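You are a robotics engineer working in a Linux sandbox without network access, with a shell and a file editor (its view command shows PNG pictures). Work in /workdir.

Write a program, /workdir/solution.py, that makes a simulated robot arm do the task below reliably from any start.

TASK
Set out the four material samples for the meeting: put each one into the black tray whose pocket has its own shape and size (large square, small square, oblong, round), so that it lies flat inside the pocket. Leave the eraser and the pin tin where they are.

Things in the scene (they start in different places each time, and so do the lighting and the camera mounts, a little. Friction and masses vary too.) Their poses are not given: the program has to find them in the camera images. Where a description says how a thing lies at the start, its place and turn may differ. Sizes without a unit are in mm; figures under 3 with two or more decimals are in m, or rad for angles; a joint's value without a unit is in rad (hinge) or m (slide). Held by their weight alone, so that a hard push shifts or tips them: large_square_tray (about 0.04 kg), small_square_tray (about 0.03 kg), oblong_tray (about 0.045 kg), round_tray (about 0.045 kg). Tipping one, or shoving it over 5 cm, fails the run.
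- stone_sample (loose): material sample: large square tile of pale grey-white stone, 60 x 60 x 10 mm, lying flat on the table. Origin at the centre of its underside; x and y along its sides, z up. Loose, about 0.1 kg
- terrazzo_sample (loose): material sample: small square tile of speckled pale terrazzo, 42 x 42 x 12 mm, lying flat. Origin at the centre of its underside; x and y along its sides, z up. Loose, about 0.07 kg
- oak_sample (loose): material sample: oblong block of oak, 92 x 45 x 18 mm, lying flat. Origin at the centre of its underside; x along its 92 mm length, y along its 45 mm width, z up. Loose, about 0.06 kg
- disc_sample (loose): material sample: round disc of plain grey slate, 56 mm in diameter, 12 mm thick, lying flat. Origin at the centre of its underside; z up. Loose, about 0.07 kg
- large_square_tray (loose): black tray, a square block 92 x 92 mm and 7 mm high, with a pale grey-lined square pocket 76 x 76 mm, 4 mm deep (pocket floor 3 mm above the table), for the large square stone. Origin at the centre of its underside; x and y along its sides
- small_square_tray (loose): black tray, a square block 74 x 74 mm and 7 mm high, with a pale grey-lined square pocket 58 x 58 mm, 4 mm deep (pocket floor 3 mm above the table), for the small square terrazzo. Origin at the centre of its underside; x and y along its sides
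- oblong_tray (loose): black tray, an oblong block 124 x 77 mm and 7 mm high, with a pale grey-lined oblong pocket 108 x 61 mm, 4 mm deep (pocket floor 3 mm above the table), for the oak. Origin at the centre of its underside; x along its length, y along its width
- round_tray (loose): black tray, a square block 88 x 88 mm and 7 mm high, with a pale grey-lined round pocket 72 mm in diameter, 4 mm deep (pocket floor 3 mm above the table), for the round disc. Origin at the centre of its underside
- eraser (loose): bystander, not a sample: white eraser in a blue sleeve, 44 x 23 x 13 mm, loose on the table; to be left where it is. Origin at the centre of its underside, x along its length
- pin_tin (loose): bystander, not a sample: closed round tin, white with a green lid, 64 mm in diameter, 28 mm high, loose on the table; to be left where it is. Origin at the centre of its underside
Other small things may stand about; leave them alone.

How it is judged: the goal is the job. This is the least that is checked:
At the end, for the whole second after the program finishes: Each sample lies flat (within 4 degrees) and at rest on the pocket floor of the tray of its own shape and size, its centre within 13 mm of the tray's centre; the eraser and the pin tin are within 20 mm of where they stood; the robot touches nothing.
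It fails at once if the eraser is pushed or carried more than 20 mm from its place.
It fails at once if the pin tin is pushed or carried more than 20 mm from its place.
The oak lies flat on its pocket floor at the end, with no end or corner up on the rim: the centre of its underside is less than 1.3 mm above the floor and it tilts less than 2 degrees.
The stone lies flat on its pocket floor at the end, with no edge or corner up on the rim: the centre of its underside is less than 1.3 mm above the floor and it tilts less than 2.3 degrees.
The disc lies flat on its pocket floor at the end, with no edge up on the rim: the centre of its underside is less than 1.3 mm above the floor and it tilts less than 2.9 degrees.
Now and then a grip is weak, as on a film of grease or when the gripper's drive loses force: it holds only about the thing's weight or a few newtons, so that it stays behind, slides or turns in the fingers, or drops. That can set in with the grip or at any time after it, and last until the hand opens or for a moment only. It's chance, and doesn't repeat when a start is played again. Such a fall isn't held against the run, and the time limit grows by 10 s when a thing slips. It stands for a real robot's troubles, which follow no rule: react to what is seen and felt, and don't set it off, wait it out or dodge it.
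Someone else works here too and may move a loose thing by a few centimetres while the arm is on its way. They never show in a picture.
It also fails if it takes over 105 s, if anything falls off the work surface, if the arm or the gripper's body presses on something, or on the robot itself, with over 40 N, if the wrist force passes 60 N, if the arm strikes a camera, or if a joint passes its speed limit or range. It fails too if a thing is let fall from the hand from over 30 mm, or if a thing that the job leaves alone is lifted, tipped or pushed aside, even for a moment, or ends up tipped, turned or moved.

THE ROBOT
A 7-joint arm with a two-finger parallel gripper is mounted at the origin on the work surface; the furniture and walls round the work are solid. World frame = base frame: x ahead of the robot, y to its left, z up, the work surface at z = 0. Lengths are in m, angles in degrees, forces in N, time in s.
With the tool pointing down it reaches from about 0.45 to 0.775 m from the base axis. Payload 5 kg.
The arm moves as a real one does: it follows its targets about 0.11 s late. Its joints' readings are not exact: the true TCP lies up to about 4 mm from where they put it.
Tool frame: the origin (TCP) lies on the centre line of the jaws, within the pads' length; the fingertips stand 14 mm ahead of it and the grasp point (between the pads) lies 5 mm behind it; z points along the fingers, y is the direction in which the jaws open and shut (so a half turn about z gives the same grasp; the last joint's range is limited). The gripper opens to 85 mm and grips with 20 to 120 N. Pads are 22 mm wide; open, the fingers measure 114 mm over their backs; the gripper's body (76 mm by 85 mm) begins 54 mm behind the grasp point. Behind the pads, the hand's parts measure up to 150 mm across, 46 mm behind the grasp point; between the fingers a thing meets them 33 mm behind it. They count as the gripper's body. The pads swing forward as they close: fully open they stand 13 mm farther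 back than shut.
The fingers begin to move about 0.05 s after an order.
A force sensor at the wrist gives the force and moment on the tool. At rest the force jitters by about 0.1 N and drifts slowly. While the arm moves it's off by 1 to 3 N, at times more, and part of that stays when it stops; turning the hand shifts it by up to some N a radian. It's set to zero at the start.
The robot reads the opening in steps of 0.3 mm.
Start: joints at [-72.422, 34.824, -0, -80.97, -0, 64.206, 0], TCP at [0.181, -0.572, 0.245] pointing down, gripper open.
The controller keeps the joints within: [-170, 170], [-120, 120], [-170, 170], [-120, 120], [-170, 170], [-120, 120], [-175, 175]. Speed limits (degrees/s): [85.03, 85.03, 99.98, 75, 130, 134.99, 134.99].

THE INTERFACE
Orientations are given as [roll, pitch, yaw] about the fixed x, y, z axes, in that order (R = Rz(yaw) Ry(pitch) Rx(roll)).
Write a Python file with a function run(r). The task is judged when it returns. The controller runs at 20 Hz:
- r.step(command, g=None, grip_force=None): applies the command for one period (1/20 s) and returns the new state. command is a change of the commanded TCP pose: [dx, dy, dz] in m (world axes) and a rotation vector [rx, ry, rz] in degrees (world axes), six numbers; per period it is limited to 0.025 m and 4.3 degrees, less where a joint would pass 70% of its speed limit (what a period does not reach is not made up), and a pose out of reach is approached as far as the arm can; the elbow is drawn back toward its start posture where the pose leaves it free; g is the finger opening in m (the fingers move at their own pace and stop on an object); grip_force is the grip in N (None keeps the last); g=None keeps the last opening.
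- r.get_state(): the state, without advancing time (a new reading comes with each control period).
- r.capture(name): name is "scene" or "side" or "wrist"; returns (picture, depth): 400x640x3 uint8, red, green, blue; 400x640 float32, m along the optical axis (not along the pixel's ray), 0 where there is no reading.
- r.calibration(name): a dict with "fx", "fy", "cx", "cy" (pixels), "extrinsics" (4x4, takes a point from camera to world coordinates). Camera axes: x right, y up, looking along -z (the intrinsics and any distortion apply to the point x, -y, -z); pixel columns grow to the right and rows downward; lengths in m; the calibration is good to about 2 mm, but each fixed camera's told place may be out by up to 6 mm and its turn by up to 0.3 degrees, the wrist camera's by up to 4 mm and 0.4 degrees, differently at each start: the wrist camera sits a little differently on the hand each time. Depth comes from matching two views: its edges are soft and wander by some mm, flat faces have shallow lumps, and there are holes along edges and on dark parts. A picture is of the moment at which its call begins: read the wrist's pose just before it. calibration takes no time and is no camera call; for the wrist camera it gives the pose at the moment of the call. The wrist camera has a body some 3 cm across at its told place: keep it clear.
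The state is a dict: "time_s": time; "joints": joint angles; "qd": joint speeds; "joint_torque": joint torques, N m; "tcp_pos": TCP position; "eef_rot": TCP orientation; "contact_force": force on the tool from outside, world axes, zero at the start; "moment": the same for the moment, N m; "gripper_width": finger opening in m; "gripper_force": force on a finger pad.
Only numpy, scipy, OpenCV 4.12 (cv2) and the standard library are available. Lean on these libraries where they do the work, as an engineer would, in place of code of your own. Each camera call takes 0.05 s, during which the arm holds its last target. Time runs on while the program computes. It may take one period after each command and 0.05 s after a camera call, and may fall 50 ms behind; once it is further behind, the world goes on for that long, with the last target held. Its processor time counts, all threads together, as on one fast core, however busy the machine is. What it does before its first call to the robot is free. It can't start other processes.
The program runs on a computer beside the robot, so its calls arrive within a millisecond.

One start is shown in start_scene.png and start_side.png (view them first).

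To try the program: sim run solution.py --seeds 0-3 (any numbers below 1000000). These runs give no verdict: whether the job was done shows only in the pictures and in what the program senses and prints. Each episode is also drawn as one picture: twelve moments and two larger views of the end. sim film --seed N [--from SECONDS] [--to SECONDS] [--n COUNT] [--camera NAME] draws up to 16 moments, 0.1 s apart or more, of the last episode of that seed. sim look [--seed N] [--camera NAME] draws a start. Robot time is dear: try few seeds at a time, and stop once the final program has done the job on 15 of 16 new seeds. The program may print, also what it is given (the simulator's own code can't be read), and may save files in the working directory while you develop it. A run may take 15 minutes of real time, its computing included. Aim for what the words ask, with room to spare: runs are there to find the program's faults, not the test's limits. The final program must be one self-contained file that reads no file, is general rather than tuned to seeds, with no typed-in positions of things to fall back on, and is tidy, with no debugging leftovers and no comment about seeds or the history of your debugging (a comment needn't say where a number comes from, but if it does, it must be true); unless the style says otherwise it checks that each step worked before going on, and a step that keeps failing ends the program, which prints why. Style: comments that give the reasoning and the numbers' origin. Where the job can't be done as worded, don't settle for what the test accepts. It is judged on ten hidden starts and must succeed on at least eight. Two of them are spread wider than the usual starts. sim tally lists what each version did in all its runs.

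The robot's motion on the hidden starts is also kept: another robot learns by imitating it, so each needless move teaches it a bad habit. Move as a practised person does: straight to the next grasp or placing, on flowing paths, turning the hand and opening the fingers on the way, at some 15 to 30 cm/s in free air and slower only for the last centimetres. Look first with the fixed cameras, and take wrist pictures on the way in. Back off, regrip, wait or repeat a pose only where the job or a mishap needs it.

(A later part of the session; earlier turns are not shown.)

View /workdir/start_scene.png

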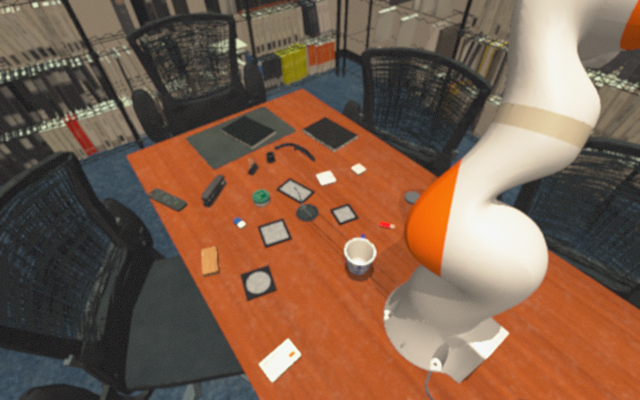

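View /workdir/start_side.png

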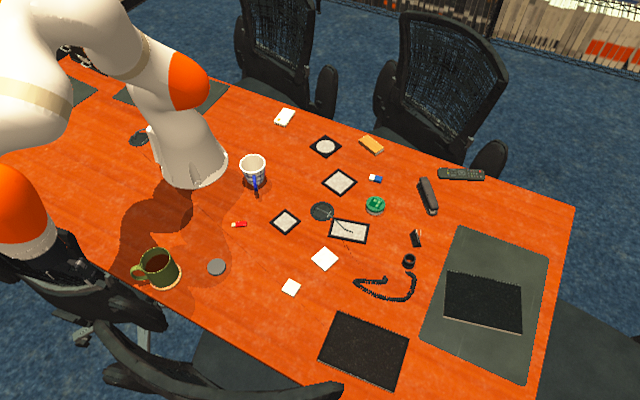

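```bash
cd /workdir; cat > solution.py <<'E'
"""Set four material samples into the trays that fit them.

The fixed cameras find samples and trays by colour and outline, to about a
centimetre. On the way in, the wrist camera's depth refines that to about a
millimetre and follows anything that was moved. Arm and table are very stiff
(a touch measured over 40 N/mm), so heights are found by sight, not by feel:
a sample is let go 1 mm above its pocket floor, and checked on the way up.

Units are m, s and rad. A hand pose is (x, y, z, yaw), tool pointing down;
a thing's pose is (x, y, yaw).
"""
from collections import namedtuple
from itertools import permutations

import cv2
import numpy as np
from scipy.optimize import least_squares
from scipy.spatial.transform import Rotation

DT = 0.05                # control period
MM = 0.001

# Trays, from the task: rim 7 mm and pocket floor 3 mm above the table.
RIM, FLOOR = 7 * MM, 3 * MM

# Grasping and placing.
GRIP_FORCE = 25          # N: 25 times the heaviest sample's weight. More would only
                         # press it on the table, as the pads swing forward.
TIP_RAISE = 4.5 * MM     # fingertips above the underside: clear of a 4 mm pocket wall
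MIN_BITE = 3.5 * MM      # least overlap of pad and sample worth trying
JAW_GAPS = (9 * MM, 4 * MM)   # room each side of a sample: usual, and in a tight spot
SQUEEZE = 20 * MM        # ordered this far inside the sample, so a loss shows as closing
RELEASE_GAP = 1 * MM     # above the pocket floor; covers the error in measured height
RELEASE_ROOM = 6 * MM    # how far each finger backs off to let go
CONTACT_FORCE = 10       # N: well over the sensor's 1 to 3 N error in motion
MAX_TRIES = 5            # per sample

# Motion: a practised person's pace, braking harder across than down.
SPEED, ACCEL, BRAKE = 0.28, 1.1, 0.7
Z_SPEED, Z_BRAKE = 0.2, 0.5
TURN_SPEED, TURN_ACCEL, TURN_BRAKE = 1.1, 5.0, 3.5
CROSSING_HEIGHT = 40 * MM     # least height for travel: the pin tin is 28 mm high
INNER_REACH = 0.45
MAX_TWIST = np.radians(135)   # last joint; 40 degrees of its range are kept in hand

# The hand as boxes in the tool frame: x from, x to, half width in y (None: the
# fingers, whose half width follows the opening), height above the fingertips.
# From the task's figures and the wrist camera's told place.
FINGER_THICKNESS = (8 * MM, 15 * MM)      # at the tip, and over the back
UPPER_HAND = ((-0.022, 0.022, 0.075, 0.035),    # knuckles
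              (-0.038, 0.038, 0.043, 0.055),    # body
              (0.055, 0.090, 0.025, 0.110))     # wrist camera

# Where the open hand's own faces lie in the tool frame: the mean of what the
# wrist camera measured over many mountings, whose errors average out.
PALM_FACE_X, LINK_LEDGE_Z = 10.0 * MM, -52.5 * MM

COARSE_CELL, FINE_CELL = 3 * MM, 2 * MM   # about a fixed-camera pixel; a few wrist pixels
AREA_LOW, AREA_HIGH = np.array([0.0, -0.7]), np.array([0.9, 0.7])


class Mishap(Exception):
    """A step did not work, and may be tried again."""


class Stop(Exception):
    """The job cannot go on."""


# ---------------------------------------------------------------- geometry

def ramp(value, zero, one):
    return np.clip((value - zero) / (one - zero), 0, 1)


def wrap(angle, period=2 * np.pi):
    return (angle + period / 2) % period - period / 2


def to_local(x, y, pose):
    """World x, y in the frame of a pose, whose last entry is its yaw."""
    c, s = np.cos(pose[-1]), np.sin(pose[-1])
    dx, dy = x - pose[0], y - pose[1]
    return c * dx + s * dy, c * dy - s * dx


def grid(low, high, cell):
    """Cell centres x, y of a top-down map; the first index runs along x."""
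    return np.meshgrid(*(np.arange(a + cell / 2, b, cell) for a, b in zip(low, high)),
                       indexing="ij")


def fit_plane(x, y, z, tolerances):
    """Slopes and offset of z(x, y), dropping outliers beyond each tolerance in turn."""
    terms = np.column_stack([x, y, np.ones(len(x))])
    plane = np.array([0, 0, np.median(z)])
    for tolerance in tolerances:
        near = np.abs(terms @ plane - z) < tolerance
        plane = np.linalg.lstsq(terms[near], z[near], rcond=None)[0]
    return plane


def tip_ahead(opening):
    """Fingertips ahead of the TCP: 14 mm shut, 1 mm open (task), on a curve
    that agrees with the pads' measured place at 58 mm."""
    return 14 * MM - 13 * MM * (opening / 0.085) ** 2.7


class Outline:
    """A rectangle, or a circle if no width is given; sizes in mm."""

    def __init__(self, length, width=None):
        self.round = width is None
        self.length, self.width = length * MM, (width or length) * MM
        self.period = np.pi / 2 if self.length == self.width else np.pi

    def distance(self, x, y):
        """Signed distance from the edge, negative inside."""
        if self.round:
            return np.hypot(x, y) - self.length / 2
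        return np.maximum(np.abs(x) - self.length / 2, np.abs(y) - self.width / 2)

    def cover(self, x, y):
        """1 inside and 0 outside, with an edge as soft as the cameras see it."""
        return 0.5 - 0.5 * np.tanh(self.distance(x, y) / (1.5 * MM))


# ---------------------------------------------------------------- the things

class Matcher:
    """Finds a drawn pattern, at any place and turn, in top-down maps."""

    def __init__(self, outline, draw, cell):
        self.outline, self.cell = outline, cell
        self.half = int(np.hypot(outline.length, outline.width) / 2 / cell) + 5
        x, y = np.mgrid[-self.half:self.half + 1, -self.half:self.half + 1] * cell
        self.yaws = [0.0] if outline.round else np.arange(0, outline.period - 0.01, np.radians(10))
        # (map - pattern)^2 summed over the known cells expands into one
        # correlation, of [map^2, map, 1] with [1, -2 pattern, pattern^2].
        self.kernels = []
        for yaw in self.yaws:
            local = to_local(x, y, (0, 0, yaw))
            weight = self.footprint(*local)
            pattern = np.atleast_3d(draw(*local))
            kernel = np.dstack([np.ones_like(x), -2 * pattern, (pattern ** 2).sum(2)])
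            self.kernels.append((kernel * weight[..., None] / weight.sum()).astype(np.float32))

    def footprint(self, x, y):
        """The thing and a band of its surroundings, which pins down its size."""
        return self.outline.distance(x, y) < 7 * MM

    def search(self, layers, known, x, y, allowed, unknown_cost):
        """Best pose among the allowed cells and its mean squared mismatch,
        each unknown cell counting as unknown_cost."""
        layers = np.atleast_3d(layers)
        terms = np.dstack([(layers ** 2).sum(2) - unknown_cost, layers, np.ones_like(x)])
        terms = (terms * known[..., None]).astype(np.float32)
        inner = np.s_[self.half:-self.half, self.half:-self.half]
        costs = np.array([cv2.matchTemplate(terms, k, cv2.TM_CCORR) for k in self.kernels])
        costs[:, ~allowed[inner]] = np.inf
        k, i, j = np.unravel_index(costs.argmin(), costs.shape)
        pose = np.array([x[inner][i, j], y[inner][i, j], self.yaws[k]])
        return pose, costs[k, i, j] + unknown_cost


class Thing:
    """What is known of a sample or tray. Subclasses draw its colours (own colour,
    black) and its relief (0 to 1) in its own frame."""

    def __init__(self, name, outline, height, colour):
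        self.name, self.outline, self.height, self.colour = name, outline, height, colour
        self.pose = None
        self.by_colour = Matcher(outline, self.colours, COARSE_CELL)
        self.by_relief = Matcher(outline, self.relief, FINE_CELL)


class Tray(Thing):
    def __init__(self, name, outline, pocket):
        self.pocket = pocket
        super().__init__(name, outline, RIM, "pale")

    def colours(self, x, y):
        pocket = self.pocket.cover(x, y)
        return np.dstack([pocket, self.outline.cover(x, y) - pocket])

    def relief(self, x, y):
        return self.outline.cover(x, y) - (1 - FLOOR / RIM) * self.pocket.cover(x, y)


class Sample(Thing):
    def __init__(self, name, outline, thickness, colour, tray):
        super().__init__(name, outline, thickness * MM, colour)
        self.tray = tray
        self.top, self.tilt = self.height, 0.0    # of its upper face, above the table
        self.tries = 0

    def colours(self, x, y):
        return np.dstack([self.outline.cover(x, y), np.zeros_like(x)])

    def relief(self, x, y):
        return self.outline.cover(x, y)

    def seated(self):
        """Flat on the pocket floor? An edge on the rim would raise the centre by 2 mm
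        or more, and tilt even the long oak by 2.5 degrees."""
        return (np.linalg.norm(self.pose[:2] - self.tray.pose[:2]) < 12 * MM
                and abs(self.top - self.height - FLOOR) < 1.2 * MM
                and self.tilt < np.radians(1.6))


def make_samples():
    """Sizes in mm, from the task."""
    return [
        Sample("stone", Outline(60, 60), 10, "pale",
               Tray("large square tray", Outline(92, 92), Outline(76, 76))),
        Sample("terrazzo", Outline(42, 42), 12, "pale",
               Tray("small square tray", Outline(74, 74), Outline(58, 58))),
        Sample("oak", Outline(92, 45), 18, "oak",
               Tray("oblong tray", Outline(124, 77), Outline(108, 61))),
        Sample("disc", Outline(56), 12, "pale",
               Tray("round tray", Outline(88, 88), Outline(72))),
    ]


# ---------------------------------------------------------------- seeing

def point_cloud(depth, camera, stride):
    """World points of every stride-th pixel, and which of them have a reading."""
    depth = cv2.medianBlur(depth, 3)[::stride, ::stride]    # fills one-pixel holes
    v, u = np.indices(depth.shape, dtype=np.float32) * stride
    rays = np.dstack([(u - camera["cx"]) / camera["fx"], (camera["cy"] - v) / camera["fy"],
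                      -np.ones_like(u)])
    return cv2.transform((rays * depth[..., None]).astype(np.float32),
                         np.asarray(camera["extrinsics"])[:3]), depth > 0


def tool_frame(state):
    return Rotation.from_euler("xyz", state["eef_rot"], degrees=True).as_matrix()


def in_tool_frame(points, state):
    axes = tool_frame(state).T
    return cv2.split(cv2.transform(points, np.column_stack([axes, -axes @ state["tcp_pos"]])))


def wrist_mount_error(r):
    """How far off the wrist camera sees the open hand, in the tool frame. Its told
    place may be 4 mm out, too much for biting 5 mm of a 10 mm tile."""
    state, camera = r.get_state(), r.calibration("wrist")
    points, valid = point_cloud(r.capture("wrist")[1], camera, 1)
    x, y, z = (c[valid] for c in in_tool_frame(points, state))

    def face(values, where):
        if where.sum() < 50:
            raise Stop("the wrist camera does not show the open fingers")
        return np.median(values[where])

    # Each window holds one face only, even with the mount at its worst.
    pads = (np.abs(z + 19 * MM) < 9 * MM) & (np.abs(x) < 6 * MM)
    half = state["gripper_width"] / 2
    dy = np.mean([face(y, pads & (np.abs(y - side) < 7 * MM)) for side in (half, -half)])
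    palm = (np.abs(y - dy) < 12 * MM) & (z < -60 * MM) & (np.abs(x - PALM_FACE_X) < 10 * MM)
    dx = face(x, palm) - PALM_FACE_X
    ledges = ((np.abs(np.abs(y - dy) - 57 * MM) < 3 * MM) & (np.abs(x - dx + 1.5 * MM) < 4 * MM)
              & (np.abs(z - LINK_LEDGE_Z) < 9 * MM))
    return np.array([dx, dy, face(z, ledges) - LINK_LEDGE_Z])


class FixedView:
    """A fixed camera's picture, redrawn from above and sorted into colours. Its depth
    is as rough as a tray is high, so it serves only for taller obstacles."""

    def __init__(self, r, name):
        self.camera = camera = r.calibration(name)
        picture, self.depth = r.capture(name)
        self.x, self.y = x, y = grid(AREA_LOW, AREA_HIGH, COARSE_CELL)
        pose = np.asarray(camera["extrinsics"])
        self.eye = pose[:3, 3]
        seen = (np.dstack([x, y, np.full_like(x, RIM)]) - self.eye) @ pose[:3, :3]
        u = (camera["cx"] - camera["fx"] * seen[..., 0] / seen[..., 2]).astype(np.float32)
        v = (camera["cy"] + camera["fy"] * seen[..., 1] / seen[..., 2]).astype(np.float32)
        self.known = (u >= 0) & (u < picture.shape[1] - 1) & (v >= 0) & (v < picture.shape[0] - 1)
        self.in_reach = np.abs(np.hypot(x, y) - 0.6) < 0.2
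        red, green, blue = cv2.split(cv2.remap(picture, u, v, cv2.INTER_LINEAR) + np.float32(4))

        # The orange table is the reference for both hue and local brightness, so the
        # lighting and shadows drop out. Limits lie between the colours the cameras show.
        g, b = green / red, blue / red
        g_table, b_table = (np.median(c[self.known & self.in_reach]) for c in (g, b))
        table = ((np.abs(g - g_table) < 0.08) & (np.abs(b - b_table) < 0.1)).astype(np.float32)
        light = (cv2.GaussianBlur(red * table, (0, 0), 10)
                 / (cv2.GaussianBlur(table, (0, 0), 10) + 1e-4) + 1)
        g_more, b_more = g - g_table, b - b_table
        bright = ramp(green / light, 0.38, 0.52)
        grey = ramp(b_more, 0.22, 0.45) * ramp(g, 1.35, 1.2) * ramp(b, 1.6, 1.35)
        self.black = ramp(red / light, 0.7, 0.5) * (1 - bright) * ramp(b_more, 0.05, 0.2)
        self.colour = {
            "pale": grey * bright,
            "oak": ramp(g_more, 0.08, 0.17) * ramp(b_more, 0.45, 0.3) * ramp(red / light, 0.7, 0.9),
        }

    def find(self, thing):
        """The best pose for a thing on the bare table, and its mismatch."""
        layers = np.dstack([self.colour[thing.colour], self.black])
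        pose, mismatch = thing.by_colour.search(layers, self.known, self.x, self.y,
                                                self.in_reach, unknown_cost=0.5)
        # The map was drawn at rim height: slide along the ray to the thing's own top.
        pose[:2] += (self.eye[:2] - pose[:2]) * (thing.height - RIM) / (self.eye[2] - RIM)
        return pose, mismatch

    def obstacles(self):
        """Points that clearly stand up from the table, below the raised hand."""
        points, valid = point_cloud(self.depth, self.camera, 1)
        # Soft edges string false points between near and far surfaces.
        jump = cv2.morphologyEx(cv2.medianBlur(self.depth, 3), cv2.MORPH_GRADIENT, np.ones((3, 3)))
        x, y, z = cv2.split(points)
        z = z - np.median(z[valid & (np.abs(z) < 0.02)])
        keep = valid & (jump < 0.025) & (z > 15 * MM) & (z < 0.2) & (np.hypot(x, y) > 0.2)
        return x[keep], y[keep], z[keep]


# A held sample: where its centre will come to lie, ahead of the TCP along the
# tool's x, and how far its lowest point hangs below the TCP.
Hold = namedtuple("Hold", "ahead below")


class WristView:
    """Heights above the table from one wrist picture. Depth alone is used: it is good
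    to 0.7 mm and, unlike the colours, ignores glare and the hand's shadow."""

    def __init__(self, r, mount_error, held=None):
        state, camera = r.get_state(), r.calibration("wrist")
        points, valid = point_cloud(r.capture("wrist")[1], camera, 2)
        points -= (tool_frame(state) @ mount_error).astype(np.float32)
        tx, ty, tz = in_tool_frame(points, state)
        opening = state["gripper_width"]
        self.hold = held and self.measure_hold(held, tx[valid], ty[valid], tz[valid], opening)

        # Blank out the hand, what it holds, and the soft edges round them.
        lowest = self.hold.below if self.hold else tip_ahead(opening)
        hand = valid & (np.abs(ty) < 0.09) & (tz < lowest + 3 * MM)
        if held:
            hand &= np.abs(tx) < 0.07
        else:
            between_pads = (np.abs(ty) < opening / 2 - 3 * MM) & (tz > -0.03)
            hand &= (np.abs(tx) < 0.03) & ~between_pads
        valid &= cv2.dilate(hand.astype(np.uint8), np.ones((5, 5))) == 0
        self.x, self.y, z = points[valid].T

        # The table as this picture shows it, with the arm's own errors included.
        low = np.flatnonzero(np.abs(z) < 12 * MM)[::8]
        if len(low) < 200:
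            raise Mishap("the wrist camera does not show the table")
        self.table = fit_plane(self.x[low], self.y[low], z[low], (4 * MM, 2 * MM, 1.2 * MM))
        self.height = z - self.table_z((self.x, self.y))

    def table_z(self, place):
        return self.table[0] * place[0] + self.table[1] * place[1] + self.table[2]

    @staticmethod
    def measure_hold(sample, x, y, z, opening):
        """The pads fix a held sample sideways; it can only slide, or pitch about the
        jaw axis. A strip along the middle of its upper face shows both."""
        strip = (np.abs(y) < 7 * MM) & (np.abs(x) < 0.07) & (z > -0.04)
        x, z = x[strip], z[strip]
        face = (np.abs(x) < 10 * MM) & (z < tip_ahead(opening) + 4 * MM)
        if face.sum() < 20:
            return None
        for tolerance in (2 * MM, 1.5 * MM, 1.5 * MM):
            slope, offset = np.polyfit(x[face], z[face], 1)
            face = np.abs(slope * x + offset - z) < tolerance * np.hypot(1, slope)
            if face.sum() < 20:
                return None
        c, s = np.array([1, slope]) / np.hypot(1, slope)
        half = sample.outline.length / 2
        # The palm may hide the rear edge, so measure from the front one.
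        along = np.percentile(c * x[face] + s * (z[face] - offset), 99.5) - half
        under_x = c * along - s * sample.height
        under_z = s * along + offset + c * sample.height
        # A pitched sample lands on its low edge and falls flat from there.
        return Hold(under_x - np.sign(s) * half * (1 - c), under_z + half * abs(s))

    def height_map(self, centre, half_size):
        """Mean height per cell of a square about centre; and which cells were seen."""
        low = np.round((centre - half_size) / FINE_CELL) * FINE_CELL
        n = 2 * int(half_size / FINE_CELL) + 1
        x, y = grid(low, low + n * FINE_CELL, FINE_CELL)
        i, j = (np.floor((c - a) / FINE_CELL).astype(int) for c, a in zip((self.x, self.y), low))
        inside = (i >= 0) & (i < n) & (j >= 0) & (j < n)
        cell = (i * n + j)[inside]
        count = np.bincount(cell, minlength=n * n).reshape(n, n)
        total = np.bincount(cell, self.height[inside], n * n).reshape(n, n)
        return x, y, total / np.maximum(count, 1), count > 0

    def around(self, thing, radius):
        x, y, height, seen = self.height_map(
            thing.pose[:2], radius + thing.by_relief.half * FINE_CELL)
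        return x, y, height, seen, np.hypot(x - thing.pose[0], y - thing.pose[1]) < radius

    @staticmethod
    def refine(thing, pose, x, y, relief, known, max_mismatch):
        """Fit the thing's relief between the cells. None unless the fit is good and
        the edges in view fix the pose in every direction."""
        use = known & thing.by_relief.footprint(*to_local(x, y, pose))
        if use.sum() < 100:
            return None
        x, y, relief = x[use], y[use], relief[use]
        scale = np.array([MM, MM, MM / (thing.outline.length / 2)])   # mm at the edge
        fit = least_squares(lambda d: thing.relief(*to_local(x, y, pose + d * scale)) - relief,
                            np.zeros(3), method="lm", ftol=1e-3, xtol=1e-3)
        free = 2 if thing.outline.round else 3
        firmness = np.linalg.svd(fit.jac[:, :free], compute_uv=False)[-1] ** 2
        # Each cell's length of sharp edge adds about 0.11: ask for 15 mm or so of edge.
        if np.mean(fit.fun ** 2) > max_mismatch or firmness < 0.8:
            return None
        return pose + fit.x * scale

    def find_tray(self, tray, radius):
        """Update the tray's pose if it shows within radius of where it was."""
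        x, y, height, seen, near = self.around(tray, radius)
        covered = cv2.dilate((height > RIM + 2.2 * MM).astype(np.uint8), np.ones((3, 3)))
        known = seen & (covered == 0)
        relief = np.clip(height / RIM, 0, 1)
        pose, _ = tray.by_relief.search(relief, known, x, y, near, unknown_cost=0.08)
        pose = self.refine(tray, pose, x, y, relief, known, max_mismatch=0.03)
        if pose is not None:
            tray.pose = pose
        return pose is not None

    def find_sample(self, sample, radius):
        """Update the sample's pose, top and tilt if it shows within radius of where it
        was: on the table or a tray, or else on top of another sample."""
        x, y, height, seen, near = self.around(sample, radius)
        for level in (sample.height - 1.7 * MM, sample.height + 8 * MM):
            raised = ramp(height, level - MM, level + MM)
            pose, _ = sample.by_relief.search(raised, seen, x, y, near, unknown_cost=0.3)
            core = sample.outline.distance(*to_local(x, y, pose)) < -5 * MM
            if np.mean((raised * seen)[core]) < 0.6:
                continue
            # Only the upper face has true edges: lower down they smear along the rays.
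            core &= seen
            plane = fit_plane(x[core] - pose[0], y[core] - pose[1], height[core],
                              (8 * MM, 2 * MM, MM))
            off_face = np.abs(height - plane[0] * (x - pose[0]) - plane[1] * (y - pose[1]) - plane[2])
            fitted = self.refine(sample, pose, x, y, ramp(off_face, 3 * MM, MM), seen,
                                 max_mismatch=0.05)
            # Nothing it may lie on is over 16 mm high; the tin's lid is higher.
            if fitted is not None and plane[2] < sample.height + 16 * MM:
                sample.pose = fitted
                sample.top = plane[2] + plane[:2] @ (fitted - pose)[:2]
                sample.tilt = np.hypot(*plane[:2])
                return True
        return False


class Obstacles:
    """Top-down map of the heights that the hand must keep clear of."""

    def __init__(self, x, y, z):
        self.x, self.y = grid(AREA_LOW, AREA_HIGH, FINE_CELL)
        self.height = np.zeros(self.x.shape, np.float32)
        cells, inside = self.cells(x, y)
        np.maximum.at(self.height, cells, z[inside])
        self.height = cv2.dilate(self.height, np.ones((3, 3)))    # closes gaps between pixels
        # Things too tall to cross at the usual height, grown by the hand's reach
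        # (90 mm to the camera's far side), with 20 mm of air above them.
        tall = np.where(self.height > CROSSING_HEIGHT, self.height + 20 * MM, 0)
        self.ceiling = cv2.dilate(tall.astype(np.float32), np.ones((int(0.18 / FINE_CELL),) * 2))

    def cells(self, x, y):
        index = np.floor((np.column_stack([x, y]) - AREA_LOW) / FINE_CELL).astype(int)
        inside = np.all((index >= 0) & (index < self.x.shape), axis=1)
        return tuple(index[inside].T), inside

    def window(self, centre):
        """The cells that the hand can stand over when its TCP is at centre."""
        low = np.maximum((centre[:2] - 0.11 - AREA_LOW) / FINE_CELL, 0).astype(int)
        n = int(0.22 / FINE_CELL)
        return np.s_[low[0]:low[0] + n, low[1]:low[1] + n]

    def record(self, view, centre):
        x, y, height, seen = view.height_map(centre[:2], 0.11)
        # The median drops lone false points, which would rule out a good grasp.
        height = cv2.medianBlur((height * seen).astype(np.float32), 3)
        cells, inside = self.cells(x[seen], y[seen])
        self.height[cells] = height[seen][inside]

    def erase(self, thing, margin):
        w = self.window(thing.pose)
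        self.height[w][thing.outline.distance(*to_local(self.x[w], self.y[w], thing.pose)) < margin] = 0

    def travel_height(self, start, end):
        cells, _ = self.cells(*np.linspace(start, end, 8).T)
        return self.ceiling[cells].max(initial=0)

    def free_height(self, pose, opening, margin):
        """The lowest the fingertips may go at pose (x, y, yaw), the hand grown by margin."""
        w = self.window(pose)
        # Below 6 mm there is only noise and flat trim; a tray's rim counts.
        up = self.height[w] > 6 * MM
        x, y = to_local(self.x[w][up], self.y[w][up], pose)
        fingers = ((-0.011, 0.011, opening / 2 + FINGER_THICKNESS[0], 0),
                   (-0.015, 0.015, opening / 2 + FINGER_THICKNESS[1], 0.012))
        free = 0.0
        for x_from, x_to, half_width, bottom in fingers + UPPER_HAND:
            under = (x > x_from - margin) & (x < x_to + margin) & (np.abs(y) < half_width + margin)
            free = max(free, (self.height[w][up][under] - bottom + MM).max(initial=0))
        return free


# ---------------------------------------------------------------- moving

def approach_speed(distance, brake, ease=0.08):
    """The speed from which the brake just stops in distance, easing out at the end."""
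    return np.sqrt(2 * brake * abs(distance) + (brake * ease) ** 2) - brake * ease


def limited(vector, limit):
    return vector * min(1, limit / max(np.linalg.norm(vector), 1e-12))


def heading(start, end):
    """Unit direction from start towards end: straight, or along the tangent to the
    inner limit of reach while the straight line would cut inside it."""
    way = end - start
    r_start, r_end = np.linalg.norm(start), np.linalg.norm(end)
    inner = min(INNER_REACH, r_start, r_end)
    azimuth = np.arctan2(start[1], start[0])
    sweep = wrap(np.arctan2(end[1], end[0]) - azimuth)
    if abs(sweep) > np.arccos(inner / r_start) + np.arccos(inner / r_end) + 0.02:
        tangent = azimuth + np.sign(sweep) * (np.pi - np.arcsin(inner / r_start))
        return np.array([np.cos(tangent), np.sin(tangent)])
    return way / max(np.linalg.norm(way), 1e-9)


def joint_load(pose, step):
    """The largest share of a joint's speed limit that one period's step would take.
    Links of 0.42 and 0.40 m, and the wrist 0.075 m below the shoulder when the TCP is
    at z = 0, reproduce the task's start pose from its joint angles."""
    def joints(p):
        out, up = np.hypot(p[0], p[1]), p[2] - 0.075
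        elbow = np.arccos(np.clip((out ** 2 + up ** 2 - 0.42 ** 2 - 0.4 ** 2) / 0.336, -1, 1))
        shoulder = np.arctan2(out, up) - np.arctan2(0.4 * np.sin(elbow), 0.42 + 0.4 * np.cos(elbow))
        base = np.arctan2(p[1], p[0])
        return np.array([base, shoulder, elbow, shoulder + elbow, base - p[3]])
    limits = np.radians([85, 85, 75, 135, 135])    # joints 1, 2, 4, 6, 7
    return np.max(np.abs(joints(pose + step) - joints(pose)) / DT / limits)


class Arm:
    """Steers a smooth reference towards a goal that may change at any time."""

    def __init__(self, r):
        self.r = r
        self.state = r.get_state()
        self.opening = None
        self.restart()

    def measured(self):
        return np.append(self.state["tcp_pos"], np.radians(self.state["eef_rot"][2]))

    def restart(self):
        """Take the resting arm's pose as the one commanded."""
        self.sent = self.measured()
        azimuth = np.arctan2(self.sent[1], self.sent[0])
        self.sent[3] = azimuth + wrap(self.sent[3] - azimuth)
        self.pose, self.velocity = self.sent.copy(), np.zeros(4)

    def advance(self, wanted):
        """One period of the reference, its velocity tending to the one wanted."""
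        wanted = wanted / max(1, joint_load(self.pose, wanted * DT) / 0.6)
        change = wanted - self.velocity
        self.velocity += np.concatenate([limited(change[:2], ACCEL * DT),
                                         limited(change[2:3], ACCEL * DT),
                                         limited(change[3:], TURN_ACCEL * DT)])
        self.pose += self.velocity * DT

    def steer(self, goal, lift, must_clear):
        """Advance towards goal along one rounded path: up, across and straight down.
        lift is the height of the hand's or its load's lowest point above the table,
        must_clear that of anything tall ahead."""
        distance = np.linalg.norm(goal[:2] - self.pose[:2])
        turn = goal[3] - self.pose[3]
        miss = distance + 0.05 * abs(turn)    # how far a finger is from being lined up

        # A funnel over the goal: the last 30 mm down are open only when lined up,
        # and travel is 60 mm up. From higher up, glide in at a slope of 0.35.
        z = goal[2] + np.interp(miss, [1.5 * MM, 6 * MM, 0.03, 0.07], [0, 0.03, 0.05, 0.06])
        z = np.clip(self.pose[2], z, z + 0.35 * max(0, distance - 0.07))
        if miss > 0.01:
            z = max(z, self.pose[2] - lift + must_clear)
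        rise = z - self.pose[2]
        # Sideways motion fades in while rising; only fine corrections are made low down.
        needed = max(CROSSING_HEIGHT, must_clear)
        freedom = max(ramp(lift, needed - 0.02, needed), 0.4 * (miss < 8 * MM))

        # Travel and turn so as to finish both together, the turn a little ahead.
        speed = min(SPEED * freedom, approach_speed(distance, BRAKE))
        rate = min(TURN_SPEED * freedom, approach_speed(turn, TURN_BRAKE))
        if distance > 0.03:
            speed = min(speed, TURN_SPEED * distance / max(abs(turn), 1e-6))
            rate = min(rate, 1.3 * SPEED * abs(turn) / distance)
        climb = np.sign(rise) * min(Z_SPEED, approach_speed(rise, Z_BRAKE))
        velocity = limited(np.append(speed * heading(self.pose[:2], goal[:2]), climb), SPEED)
        self.advance(np.append(velocity, np.sign(turn) * rate))

    def send(self, lead=0.0):
        """Command the reference, lead periods ahead. The step is kept inside the
        controller's limits, because what the controller cuts off is lost."""
        step = self.pose + lead * DT * self.velocity - self.sent
        step /= max(1, joint_load(self.sent, step) / 0.66,
                    np.linalg.norm(step[:3]) / 0.0245, abs(step[3]) / np.radians(4.2))
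        self.sent += step
        self.state = self.r.step([*step[:3], 0, 0, np.degrees(step[3])],
                                 g=self.opening, grip_force=GRIP_FORCE)

    def halt(self):
        while np.any(np.abs(self.velocity) > 1e-6):
            self.advance(np.zeros(4))
            self.send()

    def yield_to_contact(self):
        """Take back the travel that the lagging arm has not made yet."""
        self.pose[2] = self.state["tcp_pos"][2] + MM
        self.velocity[:] = 0
        self.send()


# ---------------------------------------------------------------- the job

class Job:
    def __init__(self, r, samples):
        self.r, self.samples = r, samples
        self.arm = Arm(r)
        self.mount_error = wrist_mount_error(r)
        self.table_z = 0.0
        self.held, self.hold = None, None    # the sample in the hand, and how it sits
        side = FixedView(r, "side")
        self.obstacles = Obstacles(*side.obstacles())
        for sample in samples:
            for thing in (sample, sample.tray):
                if not self.survey(thing, side):
                    raise Stop(f"the fixed cameras do not show the {thing.name}")

    def survey(self, thing, side=None):
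        """Locate a thing with the sharp side camera, or failing that the scene camera."""
        pose, mismatch = (side or FixedView(self.r, "side")).find(thing)
        if mismatch > 0.07:
            pose, mismatch = min((pose, mismatch), FixedView(self.r, "scene").find(thing),
                                 key=lambda found: found[1])
        if mismatch > 0.16:
            return False
        thing.pose = pose
        return True

    def best_order(self, samples):
        """The order with the least empty-handed travel."""
        def travel(order):
            starts = [self.arm.pose] + [s.tray.pose for s in order]
            return sum(np.linalg.norm(s.pose[:2] - p[:2]) for s, p in zip(order, starts))
        return list(min(permutations(samples), key=travel))

    # -- moving while looking

    def lift(self):
        below = self.hold.below if self.held else tip_ahead(self.arm.state["gripper_width"])
        return self.arm.pose[2] - below - self.table_z

    def steer(self, goal):
        here = self.arm.pose[:2]
        ahead = here + limited(goal[:2] - here, 0.1)
        self.arm.steer(goal, self.lift(), self.obstacles.travel_height(here, ahead))

    def move(self, goal, look=False):
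        """One period towards goal, and a wrist picture if asked for. The target stands
        still for the picture's period, so half of that step is sent beforehand."""
        self.steer(goal)
        self.arm.send(lead=0.5 if look else 0.0)
        self.check_grip()
        if not look:
            return None
        view = WristView(self.r, self.mount_error, self.held)
        self.steer(goal)
        self.hold = view.hold or self.hold
        return view

    def check_grip(self):
        """The fingers close in when the sample is gone. It then lies about where the
        hand was: it left a moment ago and has flown on a little since."""
        sample = self.held
        if sample and self.arm.state["gripper_width"] < sample.outline.width - 8 * MM:
            sample.pose = self.arm.measured()[[0, 1, 3]]
            self.held = None
            self.arm.halt()
            raise Mishap("it slipped from the fingers")

    def go_to(self, thing, find, aim, arrive_within):
        """Bring the hand down on a thing. find(view, radius) looks for it in a wrist
        picture; aim() gives the hand's goal from what is known. False if the hand
        met something before it arrived."""
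        arm = self.arm
        goal, in_sight, misses = aim(), False, 0
        last_look, last_way = -np.inf, np.inf
        deadline = arm.state["time_s"] + 15
        calm_force = arm.state["contact_force"][2]
        while arm.state["time_s"] < deadline:
            across = np.linalg.norm(goal[:2] - arm.pose[:2])
            way = across + abs(arm.pose[2] - goal[2])
            if in_sight and way < arrive_within and abs(goal[3] - arm.pose[3]) < 0.02:
                return True
            # Pictures begin 20 cm out, as the thing comes into view, and follow each
            # time the way has about halved: four on an ordinary approach.
            due = way < 0.55 * last_way or arm.state["time_s"] > last_look + 0.5
            look = due and way < 0.2 and (way > 18 * MM or not in_sight)
            # Never go down unseen. If it stays hidden, more height widens the view.
            hover = 0 if in_sight else 0.05 + 0.04 * min(misses, 3)
            view = self.move(goal + [0, 0, hover, 0], look)

            force = arm.state["contact_force"][2]
            if force - calm_force > CONTACT_FORCE and arm.velocity[2] < 0:
                arm.yield_to_contact()
                return False
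            calm_force += 0.2 * (force - calm_force)    # follows the sensor's drift
            if view is None:
                continue
            last_look, last_way = arm.state["time_s"], way
            # 60 mm covers a nudge of a few centimetres; search wider once it is missing.
            overhead = across < 0.02
            in_sight = find(view, 0.06) or (overhead and find(view, 0.14))
            if in_sight:
                self.table_z = view.table_z(thing.pose)
                goal = aim(view)
            elif overhead:
                misses += 1
                if misses > 5:
                    raise Mishap(f"the {thing.name} cannot be found")
                if misses > 1 and self.survey(thing):
                    goal = aim()
        arm.halt()
        raise Mishap(f"the hand did not reach the {thing.name}")

    def choose_yaw(self, thing, period, opening, tips):
        """Of the hand's turns that fit the thing, the one that is clear of its
        neighbours with the least turning. Returns (cost, yaw, free height)."""
        now = self.arm.pose[3]
        azimuth = np.arctan2(thing.pose[1], thing.pose[0])
        if period:
            yaws = now + wrap(thing.pose[2] - now, period) + period * np.arange(-3, 4)
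        else:
            yaws = now + np.radians(np.arange(-180, 181, 20))    # the disc: any turn will do
        best = (np.inf,)
        for yaw in sorted(yaws[np.abs(yaws - azimuth) < MAX_TWIST], key=lambda a: abs(a - now)):
            # Costs are in rad of turning: a near miss is worth a quarter turn to
            # avoid, a collision any turn.
            cost = abs(yaw - now) + 0.1 * abs(yaw - azimuth)
            if cost < best[0]:
                free, roomy = (self.obstacles.free_height((*thing.pose[:2], yaw), opening, margin)
                               for margin in (1.5 * MM, 6 * MM))
                cost += 10 * ramp(free - tips, 0, 10 * MM) + 1.6 * ramp(roomy - tips, 0, 5 * MM)
                best = min(best, (cost, yaw, free))
        return best

    # -- the steps

    def pick(self, sample):
        """Grasp the sample, unless it proves to lie in its pocket already."""
        arm, outline = self.arm, sample.outline
        self.obstacles.erase(sample, 15 * MM)    # the fixed cameras' error

        def find(view, radius):
            if not view.find_sample(sample, radius):
                return False
            if np.linalg.norm(sample.pose[:2] - sample.tray.pose[:2]) < 0.03:
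                view.find_tray(sample.tray, 0.03)
            return True

        def aim(view=None):
            if view:
                self.obstacles.record(view, sample.pose)
                self.obstacles.erase(sample, 4 * MM)
            tips = sample.top - sample.height + TIP_RAISE
            options = []
            for extra_cost, gap in enumerate(JAW_GAPS):
                opening = outline.width + 2 * gap
                cost, yaw, free = self.choose_yaw(sample, 0 if outline.round else outline.period,
                                                  opening, tips)
                options.append((cost + extra_cost, yaw, free, opening))
            _, yaw, free, arm.opening = min(options)
            if view and free > sample.top + 2 * MM:
                arm.halt()
                raise Mishap("there is no room for the fingers")
            tips = np.clip(free, tips, sample.top - MIN_BITE)    # higher over a rim
            return np.array([*sample.pose[:2], self.table_z + tips + tip_ahead(outline.width), yaw])

        goal = None

        def track(view=None):
            nonlocal goal
            goal = aim(view)
            return goal

        # The fingers need 0.15 s to reach the sample, so they start just before arrival.
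        if not self.go_to(sample, find, track, arrive_within=2 * MM):
            raise Mishap("the fingers met something on the way down")
        if sample.seated():
            return
        arm.opening = outline.width - SQUEEZE
        for _ in range(20):
            before = arm.state["gripper_width"]
            self.move(goal)
            width = arm.state["gripper_width"]
            if abs(width - before) < MM and width < outline.width + 3 * MM:
                break
        # The pads give by about 2 mm.
        if abs(width - outline.width) > 5 * MM:
            self.let_go(outline.width + 2 * JAW_GAPS[0])
            raise Mishap(f"the fingers closed to {width / MM:.0f} mm")
        self.held = sample
        self.hold = Hold(0.0, goal[2] - self.table_z - sample.top + sample.height)

    def place(self, sample):
        """Carry the held sample to its tray and let it go just above the pocket floor."""
        tray, outline = sample.tray, sample.outline
        goal = None

        def aim(view=None):
            nonlocal goal
            if view:
                self.obstacles.record(view, tray.pose)
            self.obstacles.erase(tray, 4 * MM)
            _, yaw, _ = self.choose_yaw(tray, 0 if outline.round else outline.period,
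                                        outline.width + 2 * RELEASE_ROOM, FLOOR + TIP_RAISE)
            centre = tray.pose[:2] - self.hold.ahead * np.array([np.cos(yaw), np.sin(yaw)])
            goal = np.array([*centre, self.table_z + FLOOR + RELEASE_GAP + self.hold.below, yaw])
            return goal

        try:
            arrived = self.go_to(tray, lambda view, radius: view.find_tray(tray, radius), aim,
                                 arrive_within=0.6 * MM)
        except Mishap as mishap:
            if self.held:
                raise Stop(f"{mishap}; the {sample.name} is still in the hand") from None
            raise
        if not arrived and self.lift() > 25 * MM:
            raise Stop(f"the {sample.name} met something too high up to let go")
        sample.pose = tray.pose.copy()
        self.held = None
        self.let_go(outline.width + 2 * RELEASE_ROOM, goal if arrived else None)

    def let_go(self, opening, goal=None):
        arm = self.arm
        goal = arm.pose.copy() if goal is None else goal
        arm.opening = opening
        # The arm answers 0.11 s late, by when the fingers have opened the rest.
        for _ in range(20):
            self.move(goal)
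            if arm.state["gripper_width"] > opening - 1.6 * RELEASE_ROOM:
                return
        raise Stop("the fingers do not open")

    def rise_and_check(self, sample):
        """Look at the result while lifting away, as soon as the fingers are above it."""
        above = self.arm.pose + [0, 0, 0.06, 0]
        for height in (0.03, 0.05, 0.055):
            while self.arm.pose[2] < above[2] - 0.06 + height:
                self.move(above)
            view = self.move(above, look=True)
            if view.find_sample(sample, 0.03):
                view.find_tray(sample.tray, 0.02)
                self.obstacles.record(view, sample.pose)
                if sample.seated():
                    return
                break
        raise Mishap("it does not lie flat in its pocket")

    def work(self):
        waiting = self.best_order(self.samples)
        while waiting:
            sample = waiting[0]
            sample.tries += 1
            try:
                self.pick(sample)
                if self.held:
                    self.place(sample)
                self.rise_and_check(sample)
            except Mishap as mishap:
                print(f"{sample.name}: {mishap}")
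                if sample.tries == MAX_TRIES:
                    raise Stop(f"the {sample.name} failed {MAX_TRIES} times") from None
            else:
                waiting.pop(0)
        self.arm.halt()


def run(r):
    cv2.setNumThreads(1)    # the time of all threads counts, so more would gain nothing
    samples = make_samples()
    try:
        Job(r, samples).work()
        print("All four samples lie in their trays.")
    except Stop as reason:
        print(f"Stopped: {reason}.")
E
cat > t1.py <<'E'
import pickle,time,numpy as np,cv2, solution as S
cv2.setNumThreads(1)
class R:
    def __init__(s,d): s.d=d
    def calibration(s,n): return s.d[n][2]
    def capture(s,n): return s.d[n][:2]
    def get_state(s): return s.d['state']
sm=S.make_samples(); th=sm+[s.tray for s in sm]
for sd in range(16):
    r=R(pickle.load(open('data/start%d.pkl'%sd,'rb')))
    t=time.process_time(); a=S.FixedView(r,'side'); A=[a.find(x) for x in th]; t1=time.process_time(); o=S.Obstacles(*a.obstacles()); t2=time.process_time()
    b=S.FixedView(r,'scene'); B=[b.find(x) for x in th]
    sec=[]
    for x,(p,m) in zip(th,A):
        k=a.in_reach; a.in_reach=k&(np.hypot(a.x-p[0],a.y-p[1])>0.04); sec.append(a.find(x)[1]); a.in_reach=k
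    print(sd,'%.2f %.2f'%(t1-t,t2-t1),(S.wrist_mount_error(r)*1e3).round(1),' '.join('%.2f/%.2f|%.2f,%3.0f'%(m,s2,m2,1e3*np.linalg.norm(p[:2]-q[:2])) for (p,m),(q,m2),s2 in zip(A,B,sec)))
    if sd==5: cv2.imwrite('o.png',np.hstack([cv2.applyColorMap(np.clip(m[::-1,::-1]*1100,0,255).astype('u1'),cv2.COLORMAP_TURBO) for m in (o.height,o.ceiling)]))
log,shots=pickle.load(open('data/probe.pkl','rb'))
r=R(pickle.load(open('data/start0.pkl','rb'))); a=S.FixedView(r,'side'); me=S.wrist_mount_error(r)
for n,s,im,de,c in shots[1:]:
    t=time.process_time(); v=S.WristView(R({'state':s,'wrist':(im,de,c)}),me,sm[0] if n in 'ghij' else None); print(n,'%.0fms'%(1e3*(time.process_time()-t)),v.hold,v.table_z(s['tcp_pos']))
    for x in th:
        x.pose=a.find(x)[0] if not(n=='k' and x is sm[0]) else a.find(x.tray)[0]; p=x.pose.copy(); t=time.process_time()
        ok=v.find_sample(x,0.06) if x in sm else v.find_tray(x,0.06)
        if ok: print('    ',x.name,'%.0fms'%(1e3*(time.process_time()-t)),(x.pose[:2]*1e3).round(1),np.degrees(x.pose[2]).round(1),((x.pose-p)[:2]*1e3).round(1),(round(x.top*1e3,2),np.degrees(x.tilt).round(2)) if x in sm else '')
E
python3 t1.py
```

View /workdir/o.png

```text
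0 1.43 0.01 [-1.5  2.2 -1. ] 0.08/0.09|0.06,  6 0.08/0.15|0.06,  8 0.05/0.33|0.03,  8 0.06/0.09|0.04,  9 0.06/0.29|0.18,  6 0.05/0.25|0.22,  9 0.05/0.23|0.15,  7 0.06/0.31|0.15,  4
1 1.37 0.01 [-0.8 -1.8 -0.7] 0.08/0.10|0.09,572 0.10/0.18|0.06, 12 0.05/0.32|0.02, 10 0.03/0.08|0.02, 10 0.03/0.27|0.14, 11 0.06/0.25|0.15, 13 0.10/0.24|0.21, 13 0.03/0.32|0.08,  8
2 1.37 0.01 [-2.6  1.5  1. ] 0.09/0.09|0.09,415 0.13/0.15|0.08, 15 0.03/0.30|0.08, 22 0.04/0.09|0.05, 21 0.04/0.27|0.26,681 0.07/0.29|0.20, 17 0.13/0.23|0.20, 17 0.06/0.30|0.07, 13
3 1.34 0.01 [ 0.8  1.2 -1.1] 0.05/0.09|0.09,717 0.09/0.13|0.10, 12 0.02/0.31|0.03,  6 0.10/0.10|0.01,350 0.06/0.28|0.22,443 0.05/0.27|0.23, 13 0.07/0.24|0.23,  7 0.04/0.30|0.13, 13
4 1.32 0.01 [1.6 0.9 3.3] 0.06/0.10|0.09,677 0.07/0.18|0.11,  6 0.05/0.26|0.04,  5 0.09/0.10|0.02,  6 0.04/0.30|0.16,  6 0.05/0.27|0.14,  7 0.12/0.24|0.22,  6 0.04/0.29|0.19,  9
5 1.29 0.01 [3.3 1.8 2.2] 0.06/0.10|0.09,669 0.08/0.18|0.11, 13 0.06/0.33|0.03,  6 0.10/0.10|0.02,629 0.06/0.28|0.12,  4 0.08/0.25|0.22,  4 0.06/0.23|0.20,  7 0.05/0.31|0.14,  4
6 1.32 0.01 [ 0.4  2.2 -2.4] 0.09/0.09|0.09,355 0.08/0.17|0.12,  2 0.03/0.29|0.03,  5 0.03/0.13|0.04,381 0.09/0.29|0.16,  4 0.06/0.28|0.27,  3 0.05/0.24|0.14,  3 0.04/0.31|0.18,  3
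7 1.32 0.01 [ 0.5 -0.3 -0.4] 0.06/0.09|0.09,635 0.05/0.16|0.14, 13 0.05/0.35|0.03,  7 0.08/0.10|0.02,  6 0.05/0.28|0.23,  9 0.08/0.28|0.23, 11 0.17/0.23|0.23, 11 0.07/0.31|0.15,  7
8 1.29 0.01 [-0.3 -0.6 -0.5] 0.05/0.10|0.09,755 0.05/0.18|0.09,  9 0.03/0.23|0.06,  9 0.07/0.10|0.02,  9 0.10/0.24|0.23,  7 0.06/0.25|0.25,  8 0.07/0.25|0.16,  9 0.04/0.31|0.09,  9
9 1.34 0.01 [ 0.   2.5 -0.3] 0.06/0.09|0.09,639 0.11/0.18|0.11,  4 0.04/0.33|0.04,  4 0.05/0.08|0.04,  4 0.07/0.29|0.20,184 0.08/0.28|0.18,  4 0.13/0.23|0.20,  3 0.05/0.30|0.16,  8
10 1.31 0.01 [-1.7 -1.6  2.1] 0.06/0.09|0.07,  3 0.08/0.17|0.04,  4 0.06/0.23|0.08,  4 0.03/0.09|0.02,  4 0.10/0.29|0.17,  8 0.06/0.23|0.23,  3 0.04/0.23|0.19,  3 0.05/0.32|0.21,  3
11 1.26 0.01 [-2.5  1.9  1.7] 0.07/0.09|0.09,800 0.11/0.18|0.07, 12 0.03/0.26|0.04, 14 0.03/0.06|0.05, 13 0.10/0.28|0.15, 12 0.09/0.25|0.26, 13 0.05/0.24|0.14,  9 0.05/0.32|0.16, 13
12 1.26 0.01 [ 2.1  0.8 -2.4] 0.09/0.10|0.09, 11 0.11/0.17|0.09,  4 0.04/0.31|0.04,  1 0.06/0.08|0.03,  4 0.06/0.30|0.22,558 0.04/0.28|0.23,  3 0.11/0.24|0.17,  3 0.07/0.32|0.19,  3
13 1.27 0.01 [ 0.1  2.9 -1.3] 0.10/0.10|0.09,388 0.06/0.14|0.16, 11 0.02/0.27|0.03,  1 0.09/0.10|0.04,  3 0.12/0.28|0.19,199 0.08/0.27|0.24,  0 0.12/0.23|0.23,  3 0.05/0.29|0.20,  3
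14 1.35 0.01 [-1.3  1.9 -0.3] 0.06/0.10|0.07, 16 0.09/0.14|0.03, 15 0.03/0.33|0.09, 18 0.09/0.09|0.01, 14 0.08/0.29|0.22,520 0.06/0.24|0.21, 15 0.04/0.26|0.21, 15 0.04/0.31|0.14, 15
15 1.28 0.01 [ 1.6 -2.7 -2.2] 0.10/0.10|0.09,231 0.08/0.14|0.17,300 0.06/0.30|0.03,  7 0.06/0.09|0.04,  9 0.08/0.30|0.16,  6 0.05/0.24|0.12,  6 0.09/0.23|0.19,  9 0.06/0.30|0.12,  9
a 3ms None 0.001225484093067564
     terrazzo 15ms [ 340.7 -277.2] 17.9 [-2.3 -3. ] (np.float64(11.95), np.float64(0.73))
     disc 4ms [643.3 -72. ] 86028619.4 [-1.4 -0.9] (np.float64(12.03), np.float64(0.46))
     large square tray 21ms [432.9 -67.2] 22.6 [-0.6 -1.7] 
     small square tray 18ms [ 463.  -266.3] 82.5 [-0.5 -2.8] 
b 3ms None 0.0009101340304337404
     stone 17ms [427.4  62.7] 81.4 [-1.4 -1.8] (np.float64(10.02), np.float64(0.04))
     large square tray 21ms [435.3 -68.4] 22.4 [ 1.8 -2.9] 
     oblong tray 39ms [470.9 284.1] 169.5 [-1.6 -1.4] 
     round tray 20ms [618.2 188.1] 83.7 [ 1.7 -1.4] 
c 3ms None 0.0010324323533416424
     stone 17ms [427.3  62.4] 81.3 [-1.5 -2.2] (np.float64(9.94), np.float64(0.12))
     large square tray 21ms [435.3 -68.8] 22.1 [ 1.8 -3.3] 
     oblong tray 38ms [470.1 283.7] 169.5 [-2.4 -1.8] 
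d 3ms None 0.001095644756833275
     stone 18ms [427.6  62. ] 81.2 [-1.2 -2.5] (np.float64(9.97), np.float64(0.08))
     large square tray 20ms [435.4 -69. ] 22.0 [ 1.9 -3.5] 
e 3ms None 0.001238578880075184
     stone 17ms [427.4  62.1] 81.9 [-1.4 -2.4] (np.float64(9.87), np.float64(0.12))
     large square tray 21ms [435.4 -69. ] 22.5 [ 1.9 -3.5] 
f 3ms None 0.0011565188288661752
     large square tray 23ms [435.4 -69. ] 22.4 [ 1.9 -3.5] 
g 4ms Hold(ahead=np.float64(0.002194989121247648), below=np.float64(0.0166473639793963)) 0.0010282821657700092
     large square tray 22ms [435.3 -68.7] 22.2 [ 1.8 -3.2] 
     oblong tray 43ms [470.6 283.7] 169.3 [-1.9 -1.8] 
h 4ms Hold(ahead=np.float64(0.0023562522713442783), below=np.float64(0.0166486645106953)) 0.0009659434994336992
     large square tray 22ms [434.  -69.4] 22.6 [ 0.5 -3.9] 
     small square tray 20ms [ 464.8 -268.9] 82.6 [ 1.3 -5.4] 
i 4ms Hold(ahead=np.float64(0.0023998466455175047), below=np.float64(0.016599309936447225)) 0.0010397902972820166
     large square tray 23ms [434.4 -69.4] 22.4 [ 0.9 -3.9] 
     small square tray 20ms [ 464.6 -268.6] 82.5 [ 1.1 -5.1] 
j 4ms Hold(ahead=np.float64(0.0018130700694449005), below=np.float64(0.016556531805308212)) 0.0010935555599098233
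     large square tray 22ms [434.2 -69.5] 22.6 [ 0.7 -4. ] 
     small square tray 21ms [ 464.4 -268.6] 81.8 [ 0.9 -5.1] 
k 3ms None 0.0009969050333642716
     stone 18ms [434.1 -61.1] 21.6 [0.6 4.4] (np.float64(13.01), np.float64(0.1))
     large square tray 22ms [433.7 -69.1] 22.4 [ 0.2 -3.6] 
     small square tray 21ms [ 464.8 -268.8] 82.6 [ 1.3 -5.3] 
l 3ms None 0.0017781412998463494
     oak 39ms [608.5 372. ] 53.4 [ 1. -5.] (np.float64(17.96), np.float64(0.05))
     oblong tray 42ms [473.3 281.3] 169.4 [ 0.8 -4.2] 
     round tray 22ms [620.4 185.2] 83.7 [ 3.9 -4.3] 
m 3ms None 0.0017668803594208774
     disc 4ms [644.4 -76.5] -29552406.0 [-0.2 -5.4] (np.float64(12.0), np.float64(0.16))
     round tray 23ms [617.  185.7] 84.0 [ 0.5 -3.8]
```

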